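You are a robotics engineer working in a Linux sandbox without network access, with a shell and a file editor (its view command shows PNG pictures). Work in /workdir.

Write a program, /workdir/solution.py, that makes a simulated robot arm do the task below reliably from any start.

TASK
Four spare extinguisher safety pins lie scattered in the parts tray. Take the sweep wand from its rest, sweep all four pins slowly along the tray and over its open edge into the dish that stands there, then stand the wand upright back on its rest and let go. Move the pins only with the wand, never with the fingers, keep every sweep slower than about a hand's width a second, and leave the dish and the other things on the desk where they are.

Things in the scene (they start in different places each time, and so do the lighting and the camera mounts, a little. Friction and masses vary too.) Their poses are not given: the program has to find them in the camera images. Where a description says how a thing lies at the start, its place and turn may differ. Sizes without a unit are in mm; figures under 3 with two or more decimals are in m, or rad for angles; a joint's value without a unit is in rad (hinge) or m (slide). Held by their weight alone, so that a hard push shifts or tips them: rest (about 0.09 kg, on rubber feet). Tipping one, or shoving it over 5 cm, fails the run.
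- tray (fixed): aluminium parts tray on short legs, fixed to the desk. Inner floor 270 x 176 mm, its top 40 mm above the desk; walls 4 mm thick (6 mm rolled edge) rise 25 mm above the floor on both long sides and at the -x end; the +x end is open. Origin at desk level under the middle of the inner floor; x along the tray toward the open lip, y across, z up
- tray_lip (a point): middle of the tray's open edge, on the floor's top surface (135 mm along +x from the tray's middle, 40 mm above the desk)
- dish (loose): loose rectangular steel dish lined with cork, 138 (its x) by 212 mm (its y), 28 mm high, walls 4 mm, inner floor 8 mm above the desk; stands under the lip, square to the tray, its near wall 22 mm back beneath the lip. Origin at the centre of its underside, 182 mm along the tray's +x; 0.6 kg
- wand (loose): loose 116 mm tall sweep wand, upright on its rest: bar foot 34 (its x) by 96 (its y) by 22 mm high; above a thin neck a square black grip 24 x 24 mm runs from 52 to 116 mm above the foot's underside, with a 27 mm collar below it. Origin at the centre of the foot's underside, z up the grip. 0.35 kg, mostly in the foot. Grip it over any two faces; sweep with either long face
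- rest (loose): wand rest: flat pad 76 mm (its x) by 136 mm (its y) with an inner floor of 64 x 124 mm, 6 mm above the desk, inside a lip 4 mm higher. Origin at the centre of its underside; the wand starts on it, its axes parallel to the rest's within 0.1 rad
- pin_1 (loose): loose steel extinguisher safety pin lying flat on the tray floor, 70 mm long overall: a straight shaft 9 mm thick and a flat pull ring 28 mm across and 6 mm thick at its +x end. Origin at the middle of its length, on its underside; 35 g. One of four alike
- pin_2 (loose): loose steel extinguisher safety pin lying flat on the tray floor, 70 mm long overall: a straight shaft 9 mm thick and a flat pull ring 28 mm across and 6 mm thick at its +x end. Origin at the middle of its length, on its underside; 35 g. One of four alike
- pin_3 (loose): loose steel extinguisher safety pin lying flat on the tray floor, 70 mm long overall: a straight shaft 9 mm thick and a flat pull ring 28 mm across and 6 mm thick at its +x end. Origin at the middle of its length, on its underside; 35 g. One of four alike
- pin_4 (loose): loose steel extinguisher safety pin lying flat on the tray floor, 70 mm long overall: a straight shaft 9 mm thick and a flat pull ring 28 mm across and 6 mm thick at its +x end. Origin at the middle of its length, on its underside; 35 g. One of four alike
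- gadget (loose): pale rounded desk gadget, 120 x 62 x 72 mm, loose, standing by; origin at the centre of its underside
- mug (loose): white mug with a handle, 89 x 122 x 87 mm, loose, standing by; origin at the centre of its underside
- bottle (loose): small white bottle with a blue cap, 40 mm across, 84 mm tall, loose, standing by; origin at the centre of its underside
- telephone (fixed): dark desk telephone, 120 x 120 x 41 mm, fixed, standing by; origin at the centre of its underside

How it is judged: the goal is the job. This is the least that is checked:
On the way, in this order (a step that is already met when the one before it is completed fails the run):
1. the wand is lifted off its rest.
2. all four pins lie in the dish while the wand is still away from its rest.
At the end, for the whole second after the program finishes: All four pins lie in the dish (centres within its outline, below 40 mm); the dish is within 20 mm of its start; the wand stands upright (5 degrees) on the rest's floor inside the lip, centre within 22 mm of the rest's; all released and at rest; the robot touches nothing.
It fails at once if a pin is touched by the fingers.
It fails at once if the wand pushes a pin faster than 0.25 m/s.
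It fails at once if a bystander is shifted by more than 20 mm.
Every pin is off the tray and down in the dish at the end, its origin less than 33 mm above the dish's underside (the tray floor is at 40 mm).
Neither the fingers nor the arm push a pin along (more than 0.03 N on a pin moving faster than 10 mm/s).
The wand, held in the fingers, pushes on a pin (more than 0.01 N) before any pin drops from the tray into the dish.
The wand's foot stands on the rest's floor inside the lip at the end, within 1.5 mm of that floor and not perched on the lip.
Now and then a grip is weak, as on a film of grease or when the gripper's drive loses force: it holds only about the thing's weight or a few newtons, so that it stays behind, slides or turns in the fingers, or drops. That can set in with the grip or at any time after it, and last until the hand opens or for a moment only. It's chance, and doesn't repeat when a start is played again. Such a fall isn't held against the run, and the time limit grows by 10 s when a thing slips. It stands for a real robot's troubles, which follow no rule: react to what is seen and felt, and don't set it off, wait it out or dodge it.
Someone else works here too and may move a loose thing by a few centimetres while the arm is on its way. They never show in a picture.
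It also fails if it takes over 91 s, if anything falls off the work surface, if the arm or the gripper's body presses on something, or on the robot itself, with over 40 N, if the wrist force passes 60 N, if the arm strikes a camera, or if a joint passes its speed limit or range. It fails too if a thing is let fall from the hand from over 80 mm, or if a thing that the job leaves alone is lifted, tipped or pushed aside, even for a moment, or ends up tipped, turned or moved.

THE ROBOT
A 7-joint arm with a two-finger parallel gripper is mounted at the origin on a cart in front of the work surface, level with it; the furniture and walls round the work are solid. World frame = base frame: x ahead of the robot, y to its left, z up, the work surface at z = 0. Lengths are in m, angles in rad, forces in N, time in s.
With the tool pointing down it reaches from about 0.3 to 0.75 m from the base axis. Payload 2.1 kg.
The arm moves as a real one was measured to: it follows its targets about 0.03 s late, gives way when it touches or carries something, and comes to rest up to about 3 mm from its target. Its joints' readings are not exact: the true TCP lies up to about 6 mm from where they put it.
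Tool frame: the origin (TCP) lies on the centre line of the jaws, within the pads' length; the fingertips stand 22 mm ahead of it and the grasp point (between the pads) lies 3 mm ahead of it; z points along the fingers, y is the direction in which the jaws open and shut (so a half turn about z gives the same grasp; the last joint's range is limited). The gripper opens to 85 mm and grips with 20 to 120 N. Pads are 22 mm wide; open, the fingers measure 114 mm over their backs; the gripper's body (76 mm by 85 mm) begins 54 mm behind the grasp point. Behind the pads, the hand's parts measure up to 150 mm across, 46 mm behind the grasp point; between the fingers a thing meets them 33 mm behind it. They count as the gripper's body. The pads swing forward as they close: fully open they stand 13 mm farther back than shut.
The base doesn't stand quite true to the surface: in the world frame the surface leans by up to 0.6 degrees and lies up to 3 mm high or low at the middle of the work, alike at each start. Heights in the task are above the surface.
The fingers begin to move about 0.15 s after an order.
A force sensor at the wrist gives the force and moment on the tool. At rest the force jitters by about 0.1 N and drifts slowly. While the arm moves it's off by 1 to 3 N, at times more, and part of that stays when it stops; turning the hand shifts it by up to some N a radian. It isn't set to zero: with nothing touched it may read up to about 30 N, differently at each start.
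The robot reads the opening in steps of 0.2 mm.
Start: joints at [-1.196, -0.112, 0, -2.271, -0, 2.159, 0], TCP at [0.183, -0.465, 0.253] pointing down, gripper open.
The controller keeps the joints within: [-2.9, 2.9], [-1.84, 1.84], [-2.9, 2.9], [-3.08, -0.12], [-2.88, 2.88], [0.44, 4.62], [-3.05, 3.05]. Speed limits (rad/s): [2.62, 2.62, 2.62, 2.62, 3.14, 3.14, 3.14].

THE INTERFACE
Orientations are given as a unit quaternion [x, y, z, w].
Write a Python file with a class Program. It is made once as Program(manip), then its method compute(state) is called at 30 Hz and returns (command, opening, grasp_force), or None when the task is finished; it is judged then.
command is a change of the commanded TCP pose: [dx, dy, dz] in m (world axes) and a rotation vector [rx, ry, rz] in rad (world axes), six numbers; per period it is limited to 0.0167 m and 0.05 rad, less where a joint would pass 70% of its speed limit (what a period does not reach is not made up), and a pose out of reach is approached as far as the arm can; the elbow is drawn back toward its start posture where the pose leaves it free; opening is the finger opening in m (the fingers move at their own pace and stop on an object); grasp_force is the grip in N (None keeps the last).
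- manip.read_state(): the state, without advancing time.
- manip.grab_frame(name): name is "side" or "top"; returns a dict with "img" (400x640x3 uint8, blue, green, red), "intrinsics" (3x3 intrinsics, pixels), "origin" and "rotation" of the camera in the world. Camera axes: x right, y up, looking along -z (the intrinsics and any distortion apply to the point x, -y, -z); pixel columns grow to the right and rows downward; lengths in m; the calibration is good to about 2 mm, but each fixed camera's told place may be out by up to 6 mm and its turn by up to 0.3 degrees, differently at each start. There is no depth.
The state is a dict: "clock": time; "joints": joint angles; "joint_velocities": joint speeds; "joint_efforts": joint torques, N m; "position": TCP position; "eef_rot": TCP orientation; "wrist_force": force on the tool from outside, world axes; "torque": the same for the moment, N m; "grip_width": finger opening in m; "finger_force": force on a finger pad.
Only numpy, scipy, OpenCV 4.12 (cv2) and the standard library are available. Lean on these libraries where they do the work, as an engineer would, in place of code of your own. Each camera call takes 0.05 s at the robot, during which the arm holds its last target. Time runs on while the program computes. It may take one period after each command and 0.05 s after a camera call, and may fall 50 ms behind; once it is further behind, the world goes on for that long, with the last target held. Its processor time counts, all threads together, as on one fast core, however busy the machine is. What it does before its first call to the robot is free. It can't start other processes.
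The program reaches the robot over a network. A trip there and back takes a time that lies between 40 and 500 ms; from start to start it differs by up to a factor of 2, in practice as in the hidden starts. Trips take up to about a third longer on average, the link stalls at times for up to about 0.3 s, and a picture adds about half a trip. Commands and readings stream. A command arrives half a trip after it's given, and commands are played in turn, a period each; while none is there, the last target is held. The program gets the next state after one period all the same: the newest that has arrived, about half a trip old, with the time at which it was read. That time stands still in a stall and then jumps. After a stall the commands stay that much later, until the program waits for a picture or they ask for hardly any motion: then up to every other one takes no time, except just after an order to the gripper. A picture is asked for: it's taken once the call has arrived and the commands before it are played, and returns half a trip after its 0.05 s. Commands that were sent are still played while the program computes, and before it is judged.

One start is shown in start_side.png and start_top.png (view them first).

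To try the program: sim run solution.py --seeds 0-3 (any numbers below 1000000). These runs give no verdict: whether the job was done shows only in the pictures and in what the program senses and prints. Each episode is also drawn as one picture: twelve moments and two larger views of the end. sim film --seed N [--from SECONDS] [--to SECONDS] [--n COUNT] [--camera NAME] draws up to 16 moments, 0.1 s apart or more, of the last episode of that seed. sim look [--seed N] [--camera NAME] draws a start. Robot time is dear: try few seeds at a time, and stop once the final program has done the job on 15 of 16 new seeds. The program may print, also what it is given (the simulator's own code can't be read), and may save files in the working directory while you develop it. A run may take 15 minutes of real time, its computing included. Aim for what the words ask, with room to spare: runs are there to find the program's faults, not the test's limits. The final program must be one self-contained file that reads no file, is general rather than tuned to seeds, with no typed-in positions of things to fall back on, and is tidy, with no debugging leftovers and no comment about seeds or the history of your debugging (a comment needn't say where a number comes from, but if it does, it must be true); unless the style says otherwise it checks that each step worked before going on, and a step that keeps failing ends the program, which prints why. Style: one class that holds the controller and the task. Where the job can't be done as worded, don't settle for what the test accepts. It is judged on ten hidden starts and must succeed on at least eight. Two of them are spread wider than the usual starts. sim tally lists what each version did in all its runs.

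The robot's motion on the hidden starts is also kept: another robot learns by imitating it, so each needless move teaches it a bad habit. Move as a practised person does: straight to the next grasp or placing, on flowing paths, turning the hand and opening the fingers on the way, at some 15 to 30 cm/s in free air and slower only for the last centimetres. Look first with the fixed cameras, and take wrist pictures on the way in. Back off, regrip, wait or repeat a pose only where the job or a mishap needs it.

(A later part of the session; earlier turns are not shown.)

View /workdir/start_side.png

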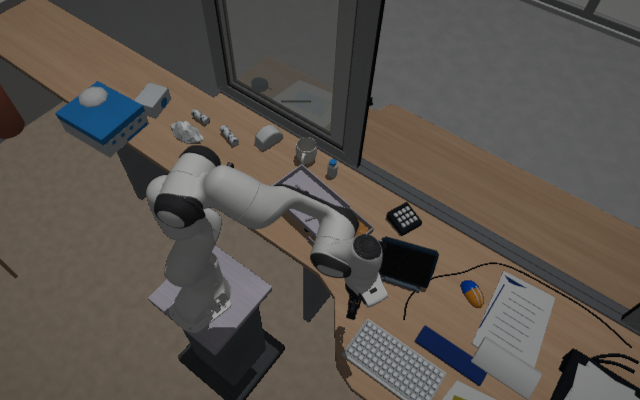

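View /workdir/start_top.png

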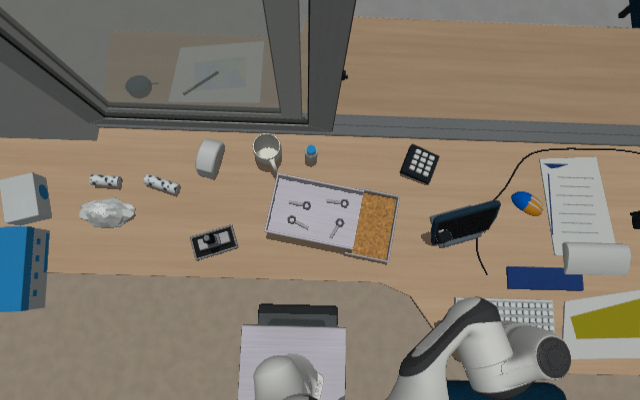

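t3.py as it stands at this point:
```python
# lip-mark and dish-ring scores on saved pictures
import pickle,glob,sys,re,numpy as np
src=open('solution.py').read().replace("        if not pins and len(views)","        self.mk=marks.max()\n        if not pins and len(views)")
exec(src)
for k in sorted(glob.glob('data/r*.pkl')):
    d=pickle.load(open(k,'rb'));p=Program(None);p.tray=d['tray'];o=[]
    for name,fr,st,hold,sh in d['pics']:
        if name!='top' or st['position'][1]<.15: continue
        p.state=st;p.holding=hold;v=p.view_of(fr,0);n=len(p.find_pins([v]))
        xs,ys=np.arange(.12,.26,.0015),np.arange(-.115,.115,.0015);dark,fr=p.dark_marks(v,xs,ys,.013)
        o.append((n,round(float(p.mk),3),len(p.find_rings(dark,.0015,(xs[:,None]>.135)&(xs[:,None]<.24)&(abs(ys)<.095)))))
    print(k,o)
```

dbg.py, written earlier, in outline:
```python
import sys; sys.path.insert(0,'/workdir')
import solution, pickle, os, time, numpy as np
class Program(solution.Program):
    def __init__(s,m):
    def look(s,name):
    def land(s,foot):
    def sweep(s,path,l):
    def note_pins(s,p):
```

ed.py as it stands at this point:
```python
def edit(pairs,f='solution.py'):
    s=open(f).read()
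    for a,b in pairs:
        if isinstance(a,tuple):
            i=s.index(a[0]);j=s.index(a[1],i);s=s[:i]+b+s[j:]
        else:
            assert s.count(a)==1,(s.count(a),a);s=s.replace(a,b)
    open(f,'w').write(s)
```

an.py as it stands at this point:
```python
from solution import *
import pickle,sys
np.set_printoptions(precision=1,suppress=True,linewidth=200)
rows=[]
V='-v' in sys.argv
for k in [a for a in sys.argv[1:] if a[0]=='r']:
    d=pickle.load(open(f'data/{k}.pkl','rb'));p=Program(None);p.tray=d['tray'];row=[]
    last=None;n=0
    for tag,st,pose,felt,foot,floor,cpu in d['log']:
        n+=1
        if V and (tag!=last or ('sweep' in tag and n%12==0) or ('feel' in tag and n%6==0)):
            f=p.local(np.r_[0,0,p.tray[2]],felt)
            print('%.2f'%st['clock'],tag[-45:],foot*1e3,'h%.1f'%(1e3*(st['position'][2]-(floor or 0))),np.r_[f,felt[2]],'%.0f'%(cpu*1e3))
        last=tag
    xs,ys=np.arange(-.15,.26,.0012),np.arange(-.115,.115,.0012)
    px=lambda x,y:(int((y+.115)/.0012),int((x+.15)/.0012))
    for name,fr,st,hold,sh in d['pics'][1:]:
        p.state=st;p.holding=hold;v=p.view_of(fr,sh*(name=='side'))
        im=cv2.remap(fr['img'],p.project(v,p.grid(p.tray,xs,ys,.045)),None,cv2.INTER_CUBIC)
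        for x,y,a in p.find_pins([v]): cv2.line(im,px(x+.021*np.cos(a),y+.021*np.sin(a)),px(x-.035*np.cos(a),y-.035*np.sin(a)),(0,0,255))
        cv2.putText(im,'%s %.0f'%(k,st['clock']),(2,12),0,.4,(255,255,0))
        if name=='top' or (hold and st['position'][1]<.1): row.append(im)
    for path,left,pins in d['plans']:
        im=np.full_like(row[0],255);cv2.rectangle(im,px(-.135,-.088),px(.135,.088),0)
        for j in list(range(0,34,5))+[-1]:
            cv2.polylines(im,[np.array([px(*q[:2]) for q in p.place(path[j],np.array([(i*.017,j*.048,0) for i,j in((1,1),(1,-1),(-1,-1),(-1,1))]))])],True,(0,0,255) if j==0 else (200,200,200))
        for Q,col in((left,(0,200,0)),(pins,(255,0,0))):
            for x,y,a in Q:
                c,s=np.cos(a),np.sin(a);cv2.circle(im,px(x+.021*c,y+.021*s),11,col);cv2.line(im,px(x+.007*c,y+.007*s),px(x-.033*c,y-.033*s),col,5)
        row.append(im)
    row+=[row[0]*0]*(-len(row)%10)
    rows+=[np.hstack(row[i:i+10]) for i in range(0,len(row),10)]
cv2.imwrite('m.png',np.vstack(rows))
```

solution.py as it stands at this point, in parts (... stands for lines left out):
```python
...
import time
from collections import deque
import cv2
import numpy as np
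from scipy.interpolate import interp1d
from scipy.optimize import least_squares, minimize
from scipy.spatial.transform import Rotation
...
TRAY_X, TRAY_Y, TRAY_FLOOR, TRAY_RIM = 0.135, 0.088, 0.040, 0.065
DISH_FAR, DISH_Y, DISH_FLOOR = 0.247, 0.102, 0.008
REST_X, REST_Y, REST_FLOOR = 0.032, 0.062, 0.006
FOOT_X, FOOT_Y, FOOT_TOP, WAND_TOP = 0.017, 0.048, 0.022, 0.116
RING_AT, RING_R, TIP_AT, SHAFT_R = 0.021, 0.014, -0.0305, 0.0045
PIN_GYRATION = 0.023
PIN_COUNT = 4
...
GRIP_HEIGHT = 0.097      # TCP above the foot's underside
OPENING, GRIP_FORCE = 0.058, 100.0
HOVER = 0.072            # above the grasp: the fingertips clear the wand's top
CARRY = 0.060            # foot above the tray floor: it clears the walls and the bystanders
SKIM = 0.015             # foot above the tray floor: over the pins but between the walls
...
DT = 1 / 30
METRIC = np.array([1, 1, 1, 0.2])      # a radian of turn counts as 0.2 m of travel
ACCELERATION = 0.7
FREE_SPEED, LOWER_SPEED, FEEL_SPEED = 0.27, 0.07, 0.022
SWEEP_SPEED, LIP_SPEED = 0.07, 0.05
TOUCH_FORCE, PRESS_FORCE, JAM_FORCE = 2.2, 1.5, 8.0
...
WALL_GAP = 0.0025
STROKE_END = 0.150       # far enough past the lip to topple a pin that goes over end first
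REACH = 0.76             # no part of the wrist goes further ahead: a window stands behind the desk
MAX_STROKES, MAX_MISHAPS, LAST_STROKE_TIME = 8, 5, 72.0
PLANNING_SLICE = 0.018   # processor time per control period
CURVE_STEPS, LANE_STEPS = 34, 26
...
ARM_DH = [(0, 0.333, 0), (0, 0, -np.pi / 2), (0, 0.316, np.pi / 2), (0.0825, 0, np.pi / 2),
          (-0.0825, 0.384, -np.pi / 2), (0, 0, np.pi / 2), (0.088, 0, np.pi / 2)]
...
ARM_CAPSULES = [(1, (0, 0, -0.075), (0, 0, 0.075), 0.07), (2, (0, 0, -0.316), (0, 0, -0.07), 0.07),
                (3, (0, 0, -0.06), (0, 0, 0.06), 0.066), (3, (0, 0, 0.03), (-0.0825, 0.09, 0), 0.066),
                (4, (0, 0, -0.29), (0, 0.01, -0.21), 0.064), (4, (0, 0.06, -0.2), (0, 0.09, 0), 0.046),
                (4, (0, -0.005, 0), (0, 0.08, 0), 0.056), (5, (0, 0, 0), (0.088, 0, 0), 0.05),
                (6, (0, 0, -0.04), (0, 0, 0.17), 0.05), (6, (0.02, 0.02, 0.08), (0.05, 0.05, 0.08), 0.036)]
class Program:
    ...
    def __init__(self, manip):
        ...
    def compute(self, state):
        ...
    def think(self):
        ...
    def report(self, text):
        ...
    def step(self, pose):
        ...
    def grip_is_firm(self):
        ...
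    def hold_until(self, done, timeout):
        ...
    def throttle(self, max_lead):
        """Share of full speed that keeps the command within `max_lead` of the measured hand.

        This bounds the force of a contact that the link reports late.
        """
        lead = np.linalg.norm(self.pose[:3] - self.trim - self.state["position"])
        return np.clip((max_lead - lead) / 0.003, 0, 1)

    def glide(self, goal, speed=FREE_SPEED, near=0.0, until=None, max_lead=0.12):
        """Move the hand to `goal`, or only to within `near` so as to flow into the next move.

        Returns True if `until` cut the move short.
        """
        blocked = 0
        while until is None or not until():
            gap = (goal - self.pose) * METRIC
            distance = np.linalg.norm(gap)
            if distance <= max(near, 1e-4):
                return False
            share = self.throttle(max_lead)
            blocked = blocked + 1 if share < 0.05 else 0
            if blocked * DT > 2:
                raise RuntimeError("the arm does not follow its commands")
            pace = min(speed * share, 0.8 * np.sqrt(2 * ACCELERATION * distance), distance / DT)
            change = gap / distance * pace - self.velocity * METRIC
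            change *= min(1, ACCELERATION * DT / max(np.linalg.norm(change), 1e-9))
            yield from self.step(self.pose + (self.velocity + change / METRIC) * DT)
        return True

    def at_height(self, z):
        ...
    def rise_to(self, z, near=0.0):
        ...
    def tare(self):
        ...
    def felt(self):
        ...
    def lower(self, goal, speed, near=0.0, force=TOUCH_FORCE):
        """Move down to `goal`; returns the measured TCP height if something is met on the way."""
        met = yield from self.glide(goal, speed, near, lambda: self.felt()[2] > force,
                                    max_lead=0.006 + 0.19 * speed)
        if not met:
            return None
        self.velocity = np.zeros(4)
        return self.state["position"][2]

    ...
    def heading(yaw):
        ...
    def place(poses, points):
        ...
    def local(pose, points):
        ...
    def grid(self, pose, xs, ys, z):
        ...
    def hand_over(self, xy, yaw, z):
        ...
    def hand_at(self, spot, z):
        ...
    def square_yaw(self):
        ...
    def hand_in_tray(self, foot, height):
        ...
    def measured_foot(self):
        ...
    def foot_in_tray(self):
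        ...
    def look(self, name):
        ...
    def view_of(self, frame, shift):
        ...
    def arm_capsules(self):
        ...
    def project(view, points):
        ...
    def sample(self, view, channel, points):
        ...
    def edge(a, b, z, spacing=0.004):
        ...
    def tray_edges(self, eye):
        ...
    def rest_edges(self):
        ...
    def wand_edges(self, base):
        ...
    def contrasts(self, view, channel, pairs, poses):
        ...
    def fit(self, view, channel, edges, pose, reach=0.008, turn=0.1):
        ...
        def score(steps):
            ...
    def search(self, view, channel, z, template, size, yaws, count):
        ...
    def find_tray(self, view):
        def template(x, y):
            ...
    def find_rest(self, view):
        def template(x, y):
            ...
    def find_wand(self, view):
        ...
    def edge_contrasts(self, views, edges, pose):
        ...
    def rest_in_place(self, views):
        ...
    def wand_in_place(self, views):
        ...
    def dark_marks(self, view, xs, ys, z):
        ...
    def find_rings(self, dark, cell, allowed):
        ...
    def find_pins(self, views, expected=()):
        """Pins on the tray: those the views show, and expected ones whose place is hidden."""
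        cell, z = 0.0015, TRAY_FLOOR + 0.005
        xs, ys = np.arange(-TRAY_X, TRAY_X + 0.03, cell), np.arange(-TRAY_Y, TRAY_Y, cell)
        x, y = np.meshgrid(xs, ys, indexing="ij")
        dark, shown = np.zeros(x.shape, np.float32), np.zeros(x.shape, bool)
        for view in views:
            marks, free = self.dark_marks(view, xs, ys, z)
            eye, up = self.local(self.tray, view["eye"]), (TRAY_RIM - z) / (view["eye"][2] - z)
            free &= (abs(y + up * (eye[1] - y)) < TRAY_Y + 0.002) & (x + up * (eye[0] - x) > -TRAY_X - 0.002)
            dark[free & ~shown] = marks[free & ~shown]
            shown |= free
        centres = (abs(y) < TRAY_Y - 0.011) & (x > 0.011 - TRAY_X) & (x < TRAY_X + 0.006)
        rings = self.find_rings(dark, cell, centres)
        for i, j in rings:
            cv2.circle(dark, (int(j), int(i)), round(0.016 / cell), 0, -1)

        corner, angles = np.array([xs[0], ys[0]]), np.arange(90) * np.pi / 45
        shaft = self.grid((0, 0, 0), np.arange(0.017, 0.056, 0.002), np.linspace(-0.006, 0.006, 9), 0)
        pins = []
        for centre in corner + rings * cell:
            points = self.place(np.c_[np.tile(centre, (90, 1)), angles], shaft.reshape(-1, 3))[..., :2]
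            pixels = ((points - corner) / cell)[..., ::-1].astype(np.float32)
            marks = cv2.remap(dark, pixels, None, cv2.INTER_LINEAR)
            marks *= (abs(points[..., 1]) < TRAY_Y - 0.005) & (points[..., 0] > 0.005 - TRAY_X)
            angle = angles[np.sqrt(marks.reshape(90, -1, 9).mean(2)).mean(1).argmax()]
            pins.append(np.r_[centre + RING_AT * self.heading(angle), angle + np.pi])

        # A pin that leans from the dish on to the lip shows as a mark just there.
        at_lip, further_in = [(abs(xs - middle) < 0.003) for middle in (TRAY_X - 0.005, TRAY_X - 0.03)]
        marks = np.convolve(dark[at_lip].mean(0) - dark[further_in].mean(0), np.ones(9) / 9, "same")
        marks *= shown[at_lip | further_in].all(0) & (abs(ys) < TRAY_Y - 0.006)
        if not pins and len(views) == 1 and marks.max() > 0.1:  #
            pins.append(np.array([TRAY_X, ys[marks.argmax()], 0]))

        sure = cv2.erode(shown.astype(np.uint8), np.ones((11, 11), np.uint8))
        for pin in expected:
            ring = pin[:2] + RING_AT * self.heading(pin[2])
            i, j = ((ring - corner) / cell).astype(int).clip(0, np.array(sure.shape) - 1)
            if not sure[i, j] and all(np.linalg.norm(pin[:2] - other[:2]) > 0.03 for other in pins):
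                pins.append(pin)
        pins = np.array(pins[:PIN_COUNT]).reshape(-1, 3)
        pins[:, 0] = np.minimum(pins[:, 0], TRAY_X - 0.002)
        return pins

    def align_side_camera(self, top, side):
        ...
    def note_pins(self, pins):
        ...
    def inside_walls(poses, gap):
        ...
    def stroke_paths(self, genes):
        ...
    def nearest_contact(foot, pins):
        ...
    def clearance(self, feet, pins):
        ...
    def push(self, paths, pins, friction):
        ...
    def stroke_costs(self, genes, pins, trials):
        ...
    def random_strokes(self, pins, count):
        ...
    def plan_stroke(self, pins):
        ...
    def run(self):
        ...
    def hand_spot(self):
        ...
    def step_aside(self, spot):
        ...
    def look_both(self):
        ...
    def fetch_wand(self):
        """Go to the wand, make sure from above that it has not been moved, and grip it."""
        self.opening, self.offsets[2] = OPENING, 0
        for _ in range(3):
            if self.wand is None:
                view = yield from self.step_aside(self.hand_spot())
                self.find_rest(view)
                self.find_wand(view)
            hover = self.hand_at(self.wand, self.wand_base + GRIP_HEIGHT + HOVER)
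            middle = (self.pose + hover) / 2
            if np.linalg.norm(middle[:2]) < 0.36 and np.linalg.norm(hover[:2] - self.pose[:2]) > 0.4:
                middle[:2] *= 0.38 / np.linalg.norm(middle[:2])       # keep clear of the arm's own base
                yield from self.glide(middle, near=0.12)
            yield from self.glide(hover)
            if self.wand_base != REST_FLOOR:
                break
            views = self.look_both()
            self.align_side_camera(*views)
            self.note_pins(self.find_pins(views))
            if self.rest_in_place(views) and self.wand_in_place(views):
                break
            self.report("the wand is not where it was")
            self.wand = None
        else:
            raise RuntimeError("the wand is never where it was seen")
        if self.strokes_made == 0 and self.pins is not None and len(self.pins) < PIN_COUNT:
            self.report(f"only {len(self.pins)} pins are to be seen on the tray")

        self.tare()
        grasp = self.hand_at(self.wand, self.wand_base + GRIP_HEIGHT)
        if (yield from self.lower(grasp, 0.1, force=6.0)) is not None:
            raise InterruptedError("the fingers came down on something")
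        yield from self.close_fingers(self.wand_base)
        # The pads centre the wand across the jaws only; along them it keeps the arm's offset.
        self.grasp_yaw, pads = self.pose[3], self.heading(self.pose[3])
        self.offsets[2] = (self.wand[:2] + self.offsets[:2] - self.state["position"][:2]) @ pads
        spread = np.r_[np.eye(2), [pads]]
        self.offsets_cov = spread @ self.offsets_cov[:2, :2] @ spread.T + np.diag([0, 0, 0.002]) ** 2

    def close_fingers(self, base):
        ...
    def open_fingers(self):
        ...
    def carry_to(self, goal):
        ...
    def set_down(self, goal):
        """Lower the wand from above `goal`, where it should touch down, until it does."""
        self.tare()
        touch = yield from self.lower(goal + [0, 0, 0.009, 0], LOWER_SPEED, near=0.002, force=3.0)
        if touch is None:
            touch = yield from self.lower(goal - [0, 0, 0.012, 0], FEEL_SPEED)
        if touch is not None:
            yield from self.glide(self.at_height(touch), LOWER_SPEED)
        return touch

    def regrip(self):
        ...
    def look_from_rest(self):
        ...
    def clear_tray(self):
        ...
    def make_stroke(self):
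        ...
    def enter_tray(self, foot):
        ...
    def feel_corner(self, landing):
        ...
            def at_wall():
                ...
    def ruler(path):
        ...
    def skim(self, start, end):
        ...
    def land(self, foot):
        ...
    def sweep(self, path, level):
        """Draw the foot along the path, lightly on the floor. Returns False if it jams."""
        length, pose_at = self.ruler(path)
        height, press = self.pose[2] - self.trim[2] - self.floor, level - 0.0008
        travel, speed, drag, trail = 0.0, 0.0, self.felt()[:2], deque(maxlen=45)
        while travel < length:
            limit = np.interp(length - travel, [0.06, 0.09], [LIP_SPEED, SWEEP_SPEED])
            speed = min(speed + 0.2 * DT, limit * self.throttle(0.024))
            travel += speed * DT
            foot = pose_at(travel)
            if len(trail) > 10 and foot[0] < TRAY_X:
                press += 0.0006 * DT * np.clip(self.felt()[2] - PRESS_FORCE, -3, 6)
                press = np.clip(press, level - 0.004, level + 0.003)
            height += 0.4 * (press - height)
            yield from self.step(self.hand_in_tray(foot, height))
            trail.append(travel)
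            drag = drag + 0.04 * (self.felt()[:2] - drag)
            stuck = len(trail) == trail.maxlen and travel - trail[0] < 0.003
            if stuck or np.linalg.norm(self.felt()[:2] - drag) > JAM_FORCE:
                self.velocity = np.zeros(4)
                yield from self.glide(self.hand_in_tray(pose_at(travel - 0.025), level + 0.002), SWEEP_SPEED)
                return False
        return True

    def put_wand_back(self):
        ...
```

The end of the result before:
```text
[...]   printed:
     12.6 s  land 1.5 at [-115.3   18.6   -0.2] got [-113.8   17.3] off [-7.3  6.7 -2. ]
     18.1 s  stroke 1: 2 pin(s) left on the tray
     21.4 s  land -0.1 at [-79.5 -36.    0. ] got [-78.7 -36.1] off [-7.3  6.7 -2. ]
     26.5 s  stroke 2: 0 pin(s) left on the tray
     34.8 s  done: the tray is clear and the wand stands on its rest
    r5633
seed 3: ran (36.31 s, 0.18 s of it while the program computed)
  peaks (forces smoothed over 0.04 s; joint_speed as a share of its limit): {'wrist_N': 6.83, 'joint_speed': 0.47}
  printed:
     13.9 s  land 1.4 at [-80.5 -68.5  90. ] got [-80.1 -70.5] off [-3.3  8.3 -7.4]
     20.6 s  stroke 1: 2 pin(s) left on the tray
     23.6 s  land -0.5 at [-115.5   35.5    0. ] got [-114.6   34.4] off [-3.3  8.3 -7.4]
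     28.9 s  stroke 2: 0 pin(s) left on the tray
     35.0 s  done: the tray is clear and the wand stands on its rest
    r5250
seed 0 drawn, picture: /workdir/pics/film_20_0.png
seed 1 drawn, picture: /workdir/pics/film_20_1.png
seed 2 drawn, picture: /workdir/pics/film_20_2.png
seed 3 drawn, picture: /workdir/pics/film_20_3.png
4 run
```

```bash
cd /workdir; python3 t3.py; python3 an.py r5289 -v | tail -22; python3 an.py r5289 r5553 r5633 r5250;  python3 -c "
from solution import *
import pickle
np.set_printoptions(precision=2,suppress=True,linewidth=200)
for k in 'r5289 r5553 r5633 r5250'.split():
    d=pickle.load(open(f'data/{k}.pkl','rb'));p=Program(None);p.tray=d['tray'];P=d['pics'];p.state=P[0][2];v=p.view_of(P[0][1],0);p.find_rest(v);p.find_wand(v);print(k,p.rest*1e3,d['rest']*1e3,p.wand*1e3,len(P))
    for a,b in zip(P,P[1:]):
        if b[0]=='side' and b[2]['position'][1]>.15:
            p.state=b[2];p.holding=b[3];V=[p.view_of(a[1],0),p.view_of(b[1],b[4])]
            print(round(b[2]['clock']),p.edge_contrasts(V,p.rest_edges(),p.rest),p.edge_contrasts(V,p.wand_edges(.006),p.rest),p.fit(V[0],'light',p.wand_edges(.006),p.rest)[0]*1e3)
"
```

View /workdir/m.png

```text
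data/r4874.pkl [(4, -0.0, 0), (1, 0.125, 4), (0, -0.0, 4), (0, -0.0, 4)]
data/r5145.pkl [(4, 0.0, 0), (1, 0.172, 4), (1, 0.178, 4)]
data/r5250.pkl [(4, 0.013, 0), (0, 0.009, 4), (0, 0.009, 4)]
data/r5289.pkl [(4, 0.003, 0), (0, 0.002, 4), (0, 0.003, 4)]
data/r5553.pkl [(4, 0.008, 0), (0, 0.006, 3), (0, 0.007, 3)]
data/r5633.pkl [(4, 0.008, 1), (0, 0.014, 4), (0, 0.016, 4)]
20.60 clear_tray/make_stroke/land/land/glide [-109.8   31.5] h28.1 [-0.   0.4  0.3] 0
20.73 clear_tray/make_stroke/land/land/lower/glide [-109.8   31.6] h19.2 [ 0.1 -0.3 -0.2] 0
21.57 clear_tray/make_stroke/sweep/sweep [-113.7   35.6] h-0.2 [-0.1 -0.8  3.4] 0
21.90 clear_tray/make_stroke/sweep/sweep [-113.    36.1] h-0.1 [-1.2 -0.7  4.3] 1
22.30 clear_tray/make_stroke/sweep/sweep [-87.7  36.4] h0.1 [-0.9 -0.3  2.9] 0
22.70 clear_tray/make_stroke/sweep/sweep [-59.9  36.3] h0.4 [-0.8 -0.2  2.8] 0
23.10 clear_tray/make_stroke/sweep/sweep [-31.9  36.2] h0.6 [-0.8 -0.7  2.9] 0
23.50 clear_tray/make_stroke/sweep/sweep [-4.  36.1] h0.8 [-0.8 -0.4  2.1] 0
23.88 clear_tray/make_stroke/sweep/sweep [22.8 36. ] h1.0 [-0.8 -0.2  2.3] 0
24.30 clear_tray/make_stroke/sweep/sweep [47. 36.] h1.2 [ 0.  -0.2  2. ] 0
24.69 clear_tray/make_stroke/sweep/sweep [63.3 36. ] h1.3 [ 1.4 -0.7  2.4] 0
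25.10 clear_tray/make_stroke/sweep/sweep [76.1 35.9] h1.4 [-0.7 -0.1  2. ] 0
25.50 clear_tray/make_stroke/sweep/sweep [91.  35.8] h1.5 [-1.6  0.   2. ] 0
25.90 clear_tray/make_stroke/sweep/sweep [112.1  35.7] h1.6 [-0.9 -0.2  2.1] 0
26.29 clear_tray/make_stroke/glide [131.6  34.9] h1.6 [-0.5 -0.4  1.3] 0
27.71 clear_tray/look_from_rest/carry_to/glide [175.1  35.7] h59.7 [-1.3 -0.3 -2.5] 39
30.11 clear_tray/look_from_rest/glide [-224.6 -175.9] h60.2 [-3.5  6.6  0.4] 1
31.06 put_wand_back/set_down/lower/glide [-298.2 -213. ] h60.1 [0. 0. 0.] 24
33.77 put_wand_back/set_down/glide [-298.9 -213.9] h-35.6 [0.2 1.4 2.4] 0
34.02 put_wand_back/open_fingers/hold_until [-298.7 -213.8] h-35.7 [ 1.4 -0.  11. ] 0
34.62 put_wand_back/rise_to/glide [-299.8 -212.1] h-33.6 [-0.6  2.1  4.1] 0
36.17  [-299.5 -212. ] h69.3 [0.1 1.9 5.2] 22
r5289 [410.22 287.29 142.91] [410.22 287.29 142.91] [411.54 287.44  78.04] 11
4 [ nan 0.89 0.91 0.94] [ nan  nan  nan 0.81 0.89 0.88  nan] [413.63 284.96  21.03]
31 [ nan 0.86 0.9  0.71] [  nan   nan   nan  0.01  0.19 -0.51   nan] [406.35 279.45 191.07]
36 [ nan 0.86 0.9  0.64] [ nan  nan  nan 0.91 0.96 0.89  nan] [413.1  287.75  63.33]
r5553 [ 417.34  226.62 2872.56] [ 417.34  226.62 2872.56] [ 420.87  224.18 2913.54] 11
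4 [0.96 0.96 0.13 0.94] [ 0.35  0.86  0.29  0.66 -0.13  0.3   0.25] [ 420.89  224.83 2905.53]
27 [0.96 0.96 0.79 0.96] [ 0.12 -0.06 -0.06   nan -0.8   0.05   nan] [ 409.36  226.58 2922.61]
32 [0.96 0.96 0.44 0.94] [ 0.95  0.81  0.89  0.01 -0.35  0.8  -0.07] [ 416.49  224.05 2969.41]
r5633 [ 498.62  335.96 2824.09] [ 498.62  335.96 2824.09] [ 493.35  332.88 2871.23] 11
4 [0.98 0.98  nan 0.93] [0.69 0.5  0.74  nan  nan  nan  nan] [ 494.71  329.2  2782.64]
30 [0.95 0.67  nan 0.97] [-0.1   0.17 -0.12   nan   nan   nan   nan] [ 489.75  328.51 2894.74]
35 [0.96 0.63  nan 0.94] [0.94 0.92 0.95  nan  nan  nan  nan] [ 494.66  335.29 2893.77]
r5250 [ 489.29  255.71 2767.87] [ 489.29  255.71 2767.87] [ 490.49  252.47 2808.3 ] 11
4 [0.94 0.82  nan 0.74] [0.95 0.3  0.56  nan  nan  nan  nan] [ 489.57  248.91 2779.76]
31 [0.94 0.83  nan 0.9 ] [0.05 0.13 0.24  nan  nan  nan  nan] [ 494.71  257.28 2699.2 ]
35 [0.93 0.81 0.29 0.9 ] [ 0.76  0.38  0.95 -0.07 -0.44  0.57 -0.17] [ 484.65  251.71 2773.46]
```

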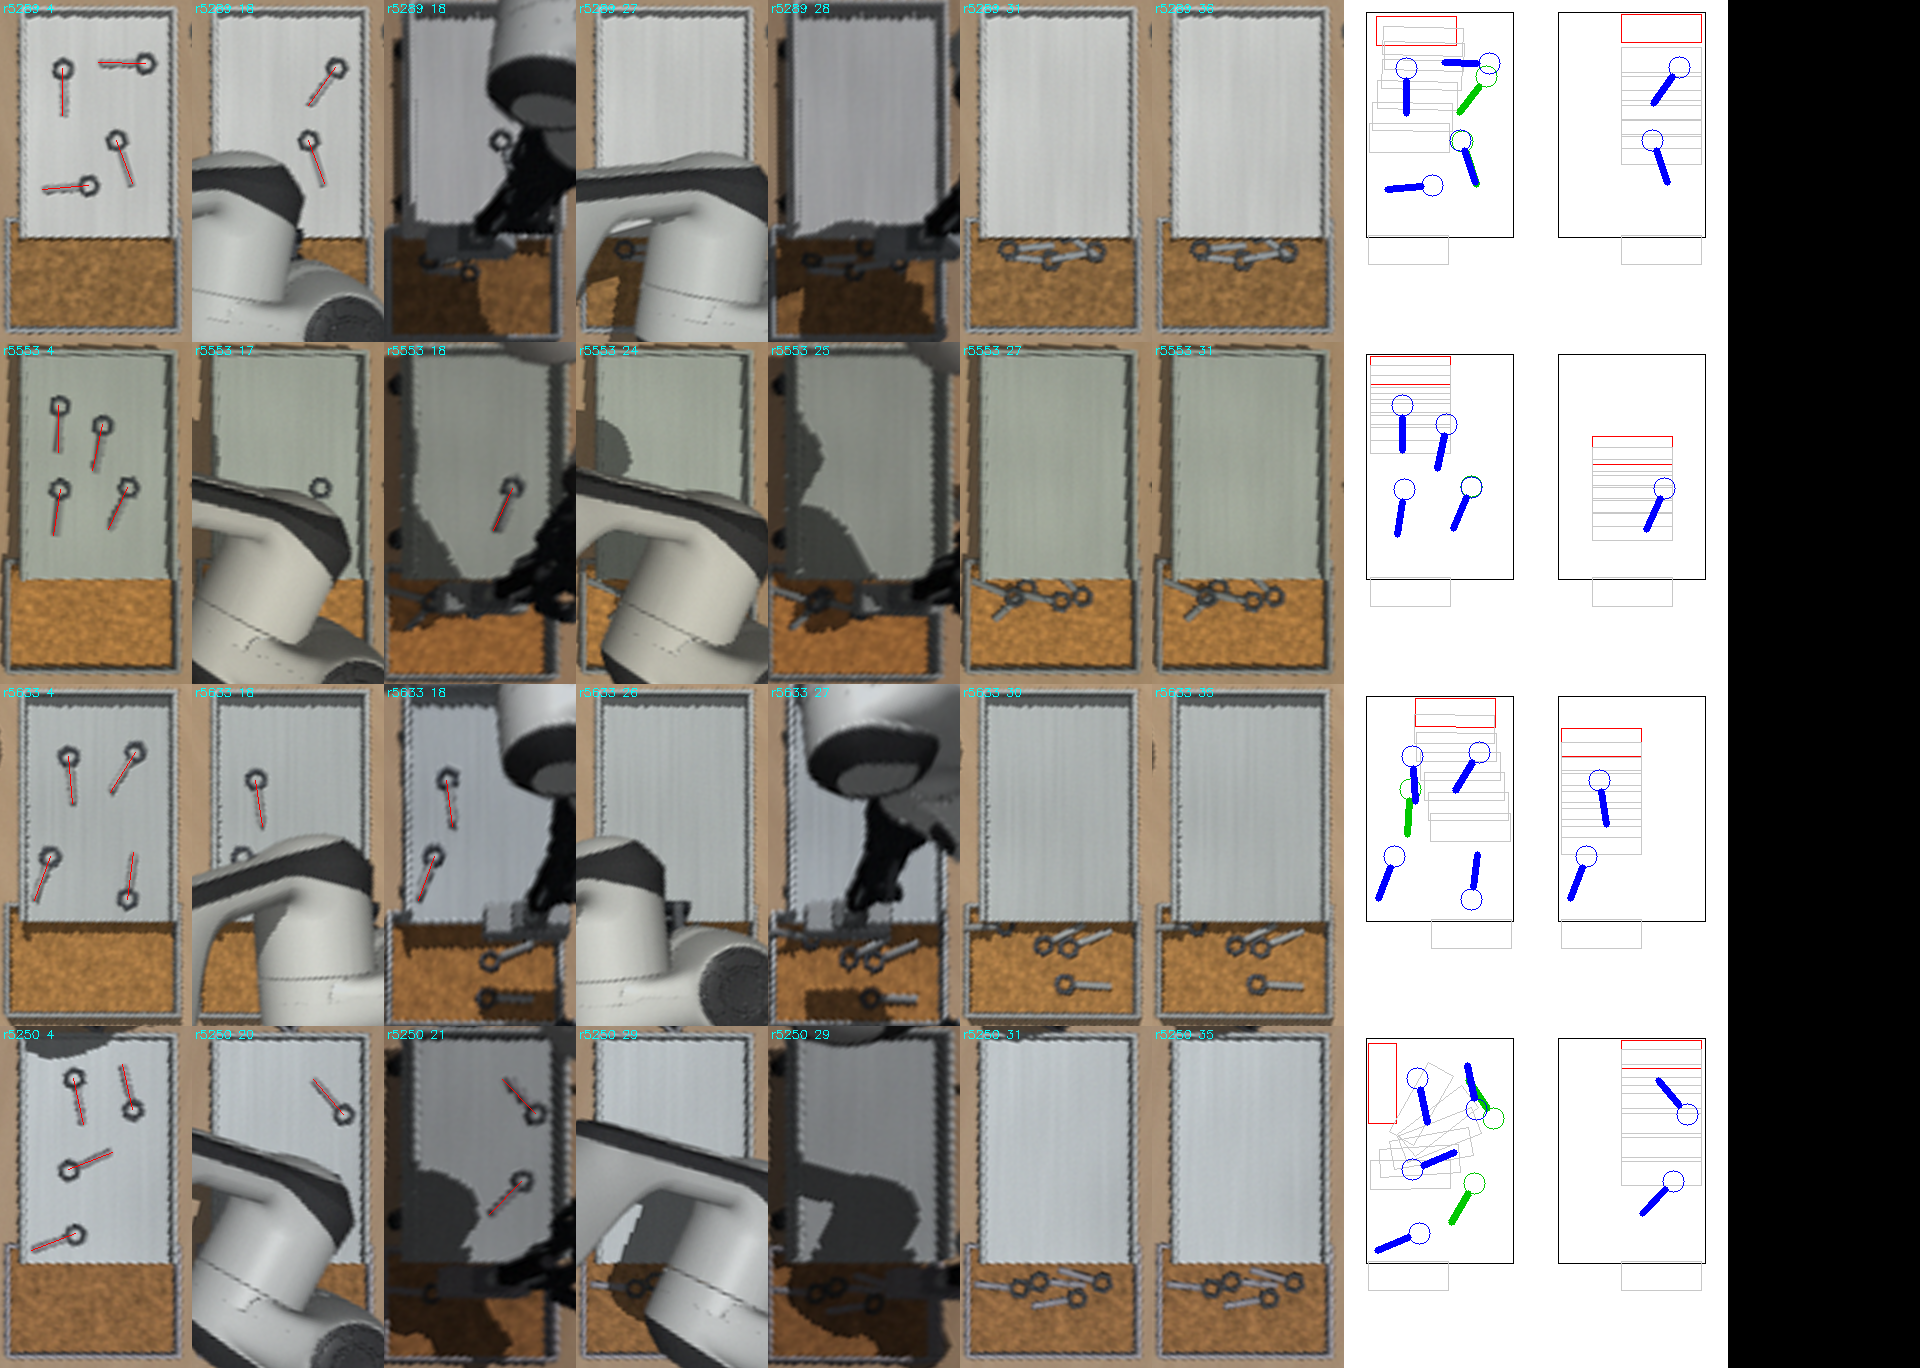

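```bash
cd /workdir; cat > mkfault.sh <<'E'
# usage: mkfault.sh name 'tag substring' delay_ticks duration_ticks opening force
cat > fault_$1.py <<F
import sys; sys.path.insert(0,'/workdir')
import dbg
class Program(dbg.Program):
    n=None
    def compute(s,st):
        r=super().compute(st)
        if r is None: return r
        if s.n is None and '$2' in s.log[-1][0]: s.n=0
        if s.n is not None:
            s.n+=1
            if $3<=s.n<$3+$4: return r[0],max(r[1],$5),$6
        return r
F
E
bash mkfault.sh a 'enter_tray/carry_to' 17 8 0.03 100; bash mkfault.sh b 'make_stroke/sweep' 40 400 0.05 100
python3 - <<'E'
from ed import edit
edit([("(max_lead - lead) / 0.003","(max_lead - lead) / (0.35 * max_lead)"),
("max_lead=0.006 + 0.19 * speed","max_lead=0.008 + 0.19 * speed"),("self.throttle(0.024)","self.throttle(0.026)"),("max_lead=0.12)","max_lead=0.15)"),
("""        self.tare()
        touch = yield from self.lower(goal + [0, 0, 0.009, 0]""","""        if self.pose[2] > goal[2] + 0.06:            # even a wand that has slid is still in the air
            yield from self.glide(goal + [0, 0, 0.04, 0], near=0.006)
        self.tare()
        touch = yield from self.lower(goal + [0, 0, 0.009, 0]"""),
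("marks.max() > 0.1:  #","marks.max() > 0.07:")])
E
sed -i 's/#.*//' /dev/null; cat > fault_b.py <<'F'
import sys; sys.path.insert(0,'/workdir')
import dbg
class Program(dbg.Program):
    once=True
    def sweep(s,path,l):
        if s.once:
            s.once=False
            yield from super().sweep(path[:25],l)
            yield from s.open_fingers()
            raise InterruptedError('test: left on the tray')
        return (yield from super().sweep(path,l))
F
sim run fault_a.py --seeds 9-9;sim run fault_b.py --seeds 6-6
```

```text
seed 9: ran (10.7 s, 0.26 s of it while the program computed)
  peaks (forces smoothed over 0.04 s; joint_speed as a share of its limit): {'wrist_N': 6.27, 'joint_speed': 0.45}
  printed:
      7.3 s  the grip has gone slack
      7.5 s  the wand slipped out of the fingers
    Stopped at 9.0 s: the wand is not to be seen standing upright
    r5376
seed 9 drawn, picture: /workdir/pics/film_21_9.png
1 run
seed 6: ran (19.93 s, 0.3 s of it while the program computed)
  peaks (forces smoothed over 0.04 s; joint_speed as a share of its limit): {'wrist_N': 10.15, 'joint_speed': 0.43}
  printed:
     13.3 s  land 0.4 at [-103.7   13.1   -2.9] got [-103.2   11.5] off [-3.5  7.1 -5.3]
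     16.1 s  test: left on the tray
    Stopped at 18.1 s: the wand is not to be seen standing upright
    r5263
seed 6 drawn, picture: /workdir/pics/film_22_6.png
1 run
sed: couldn't edit /dev/null: not a regular file
```

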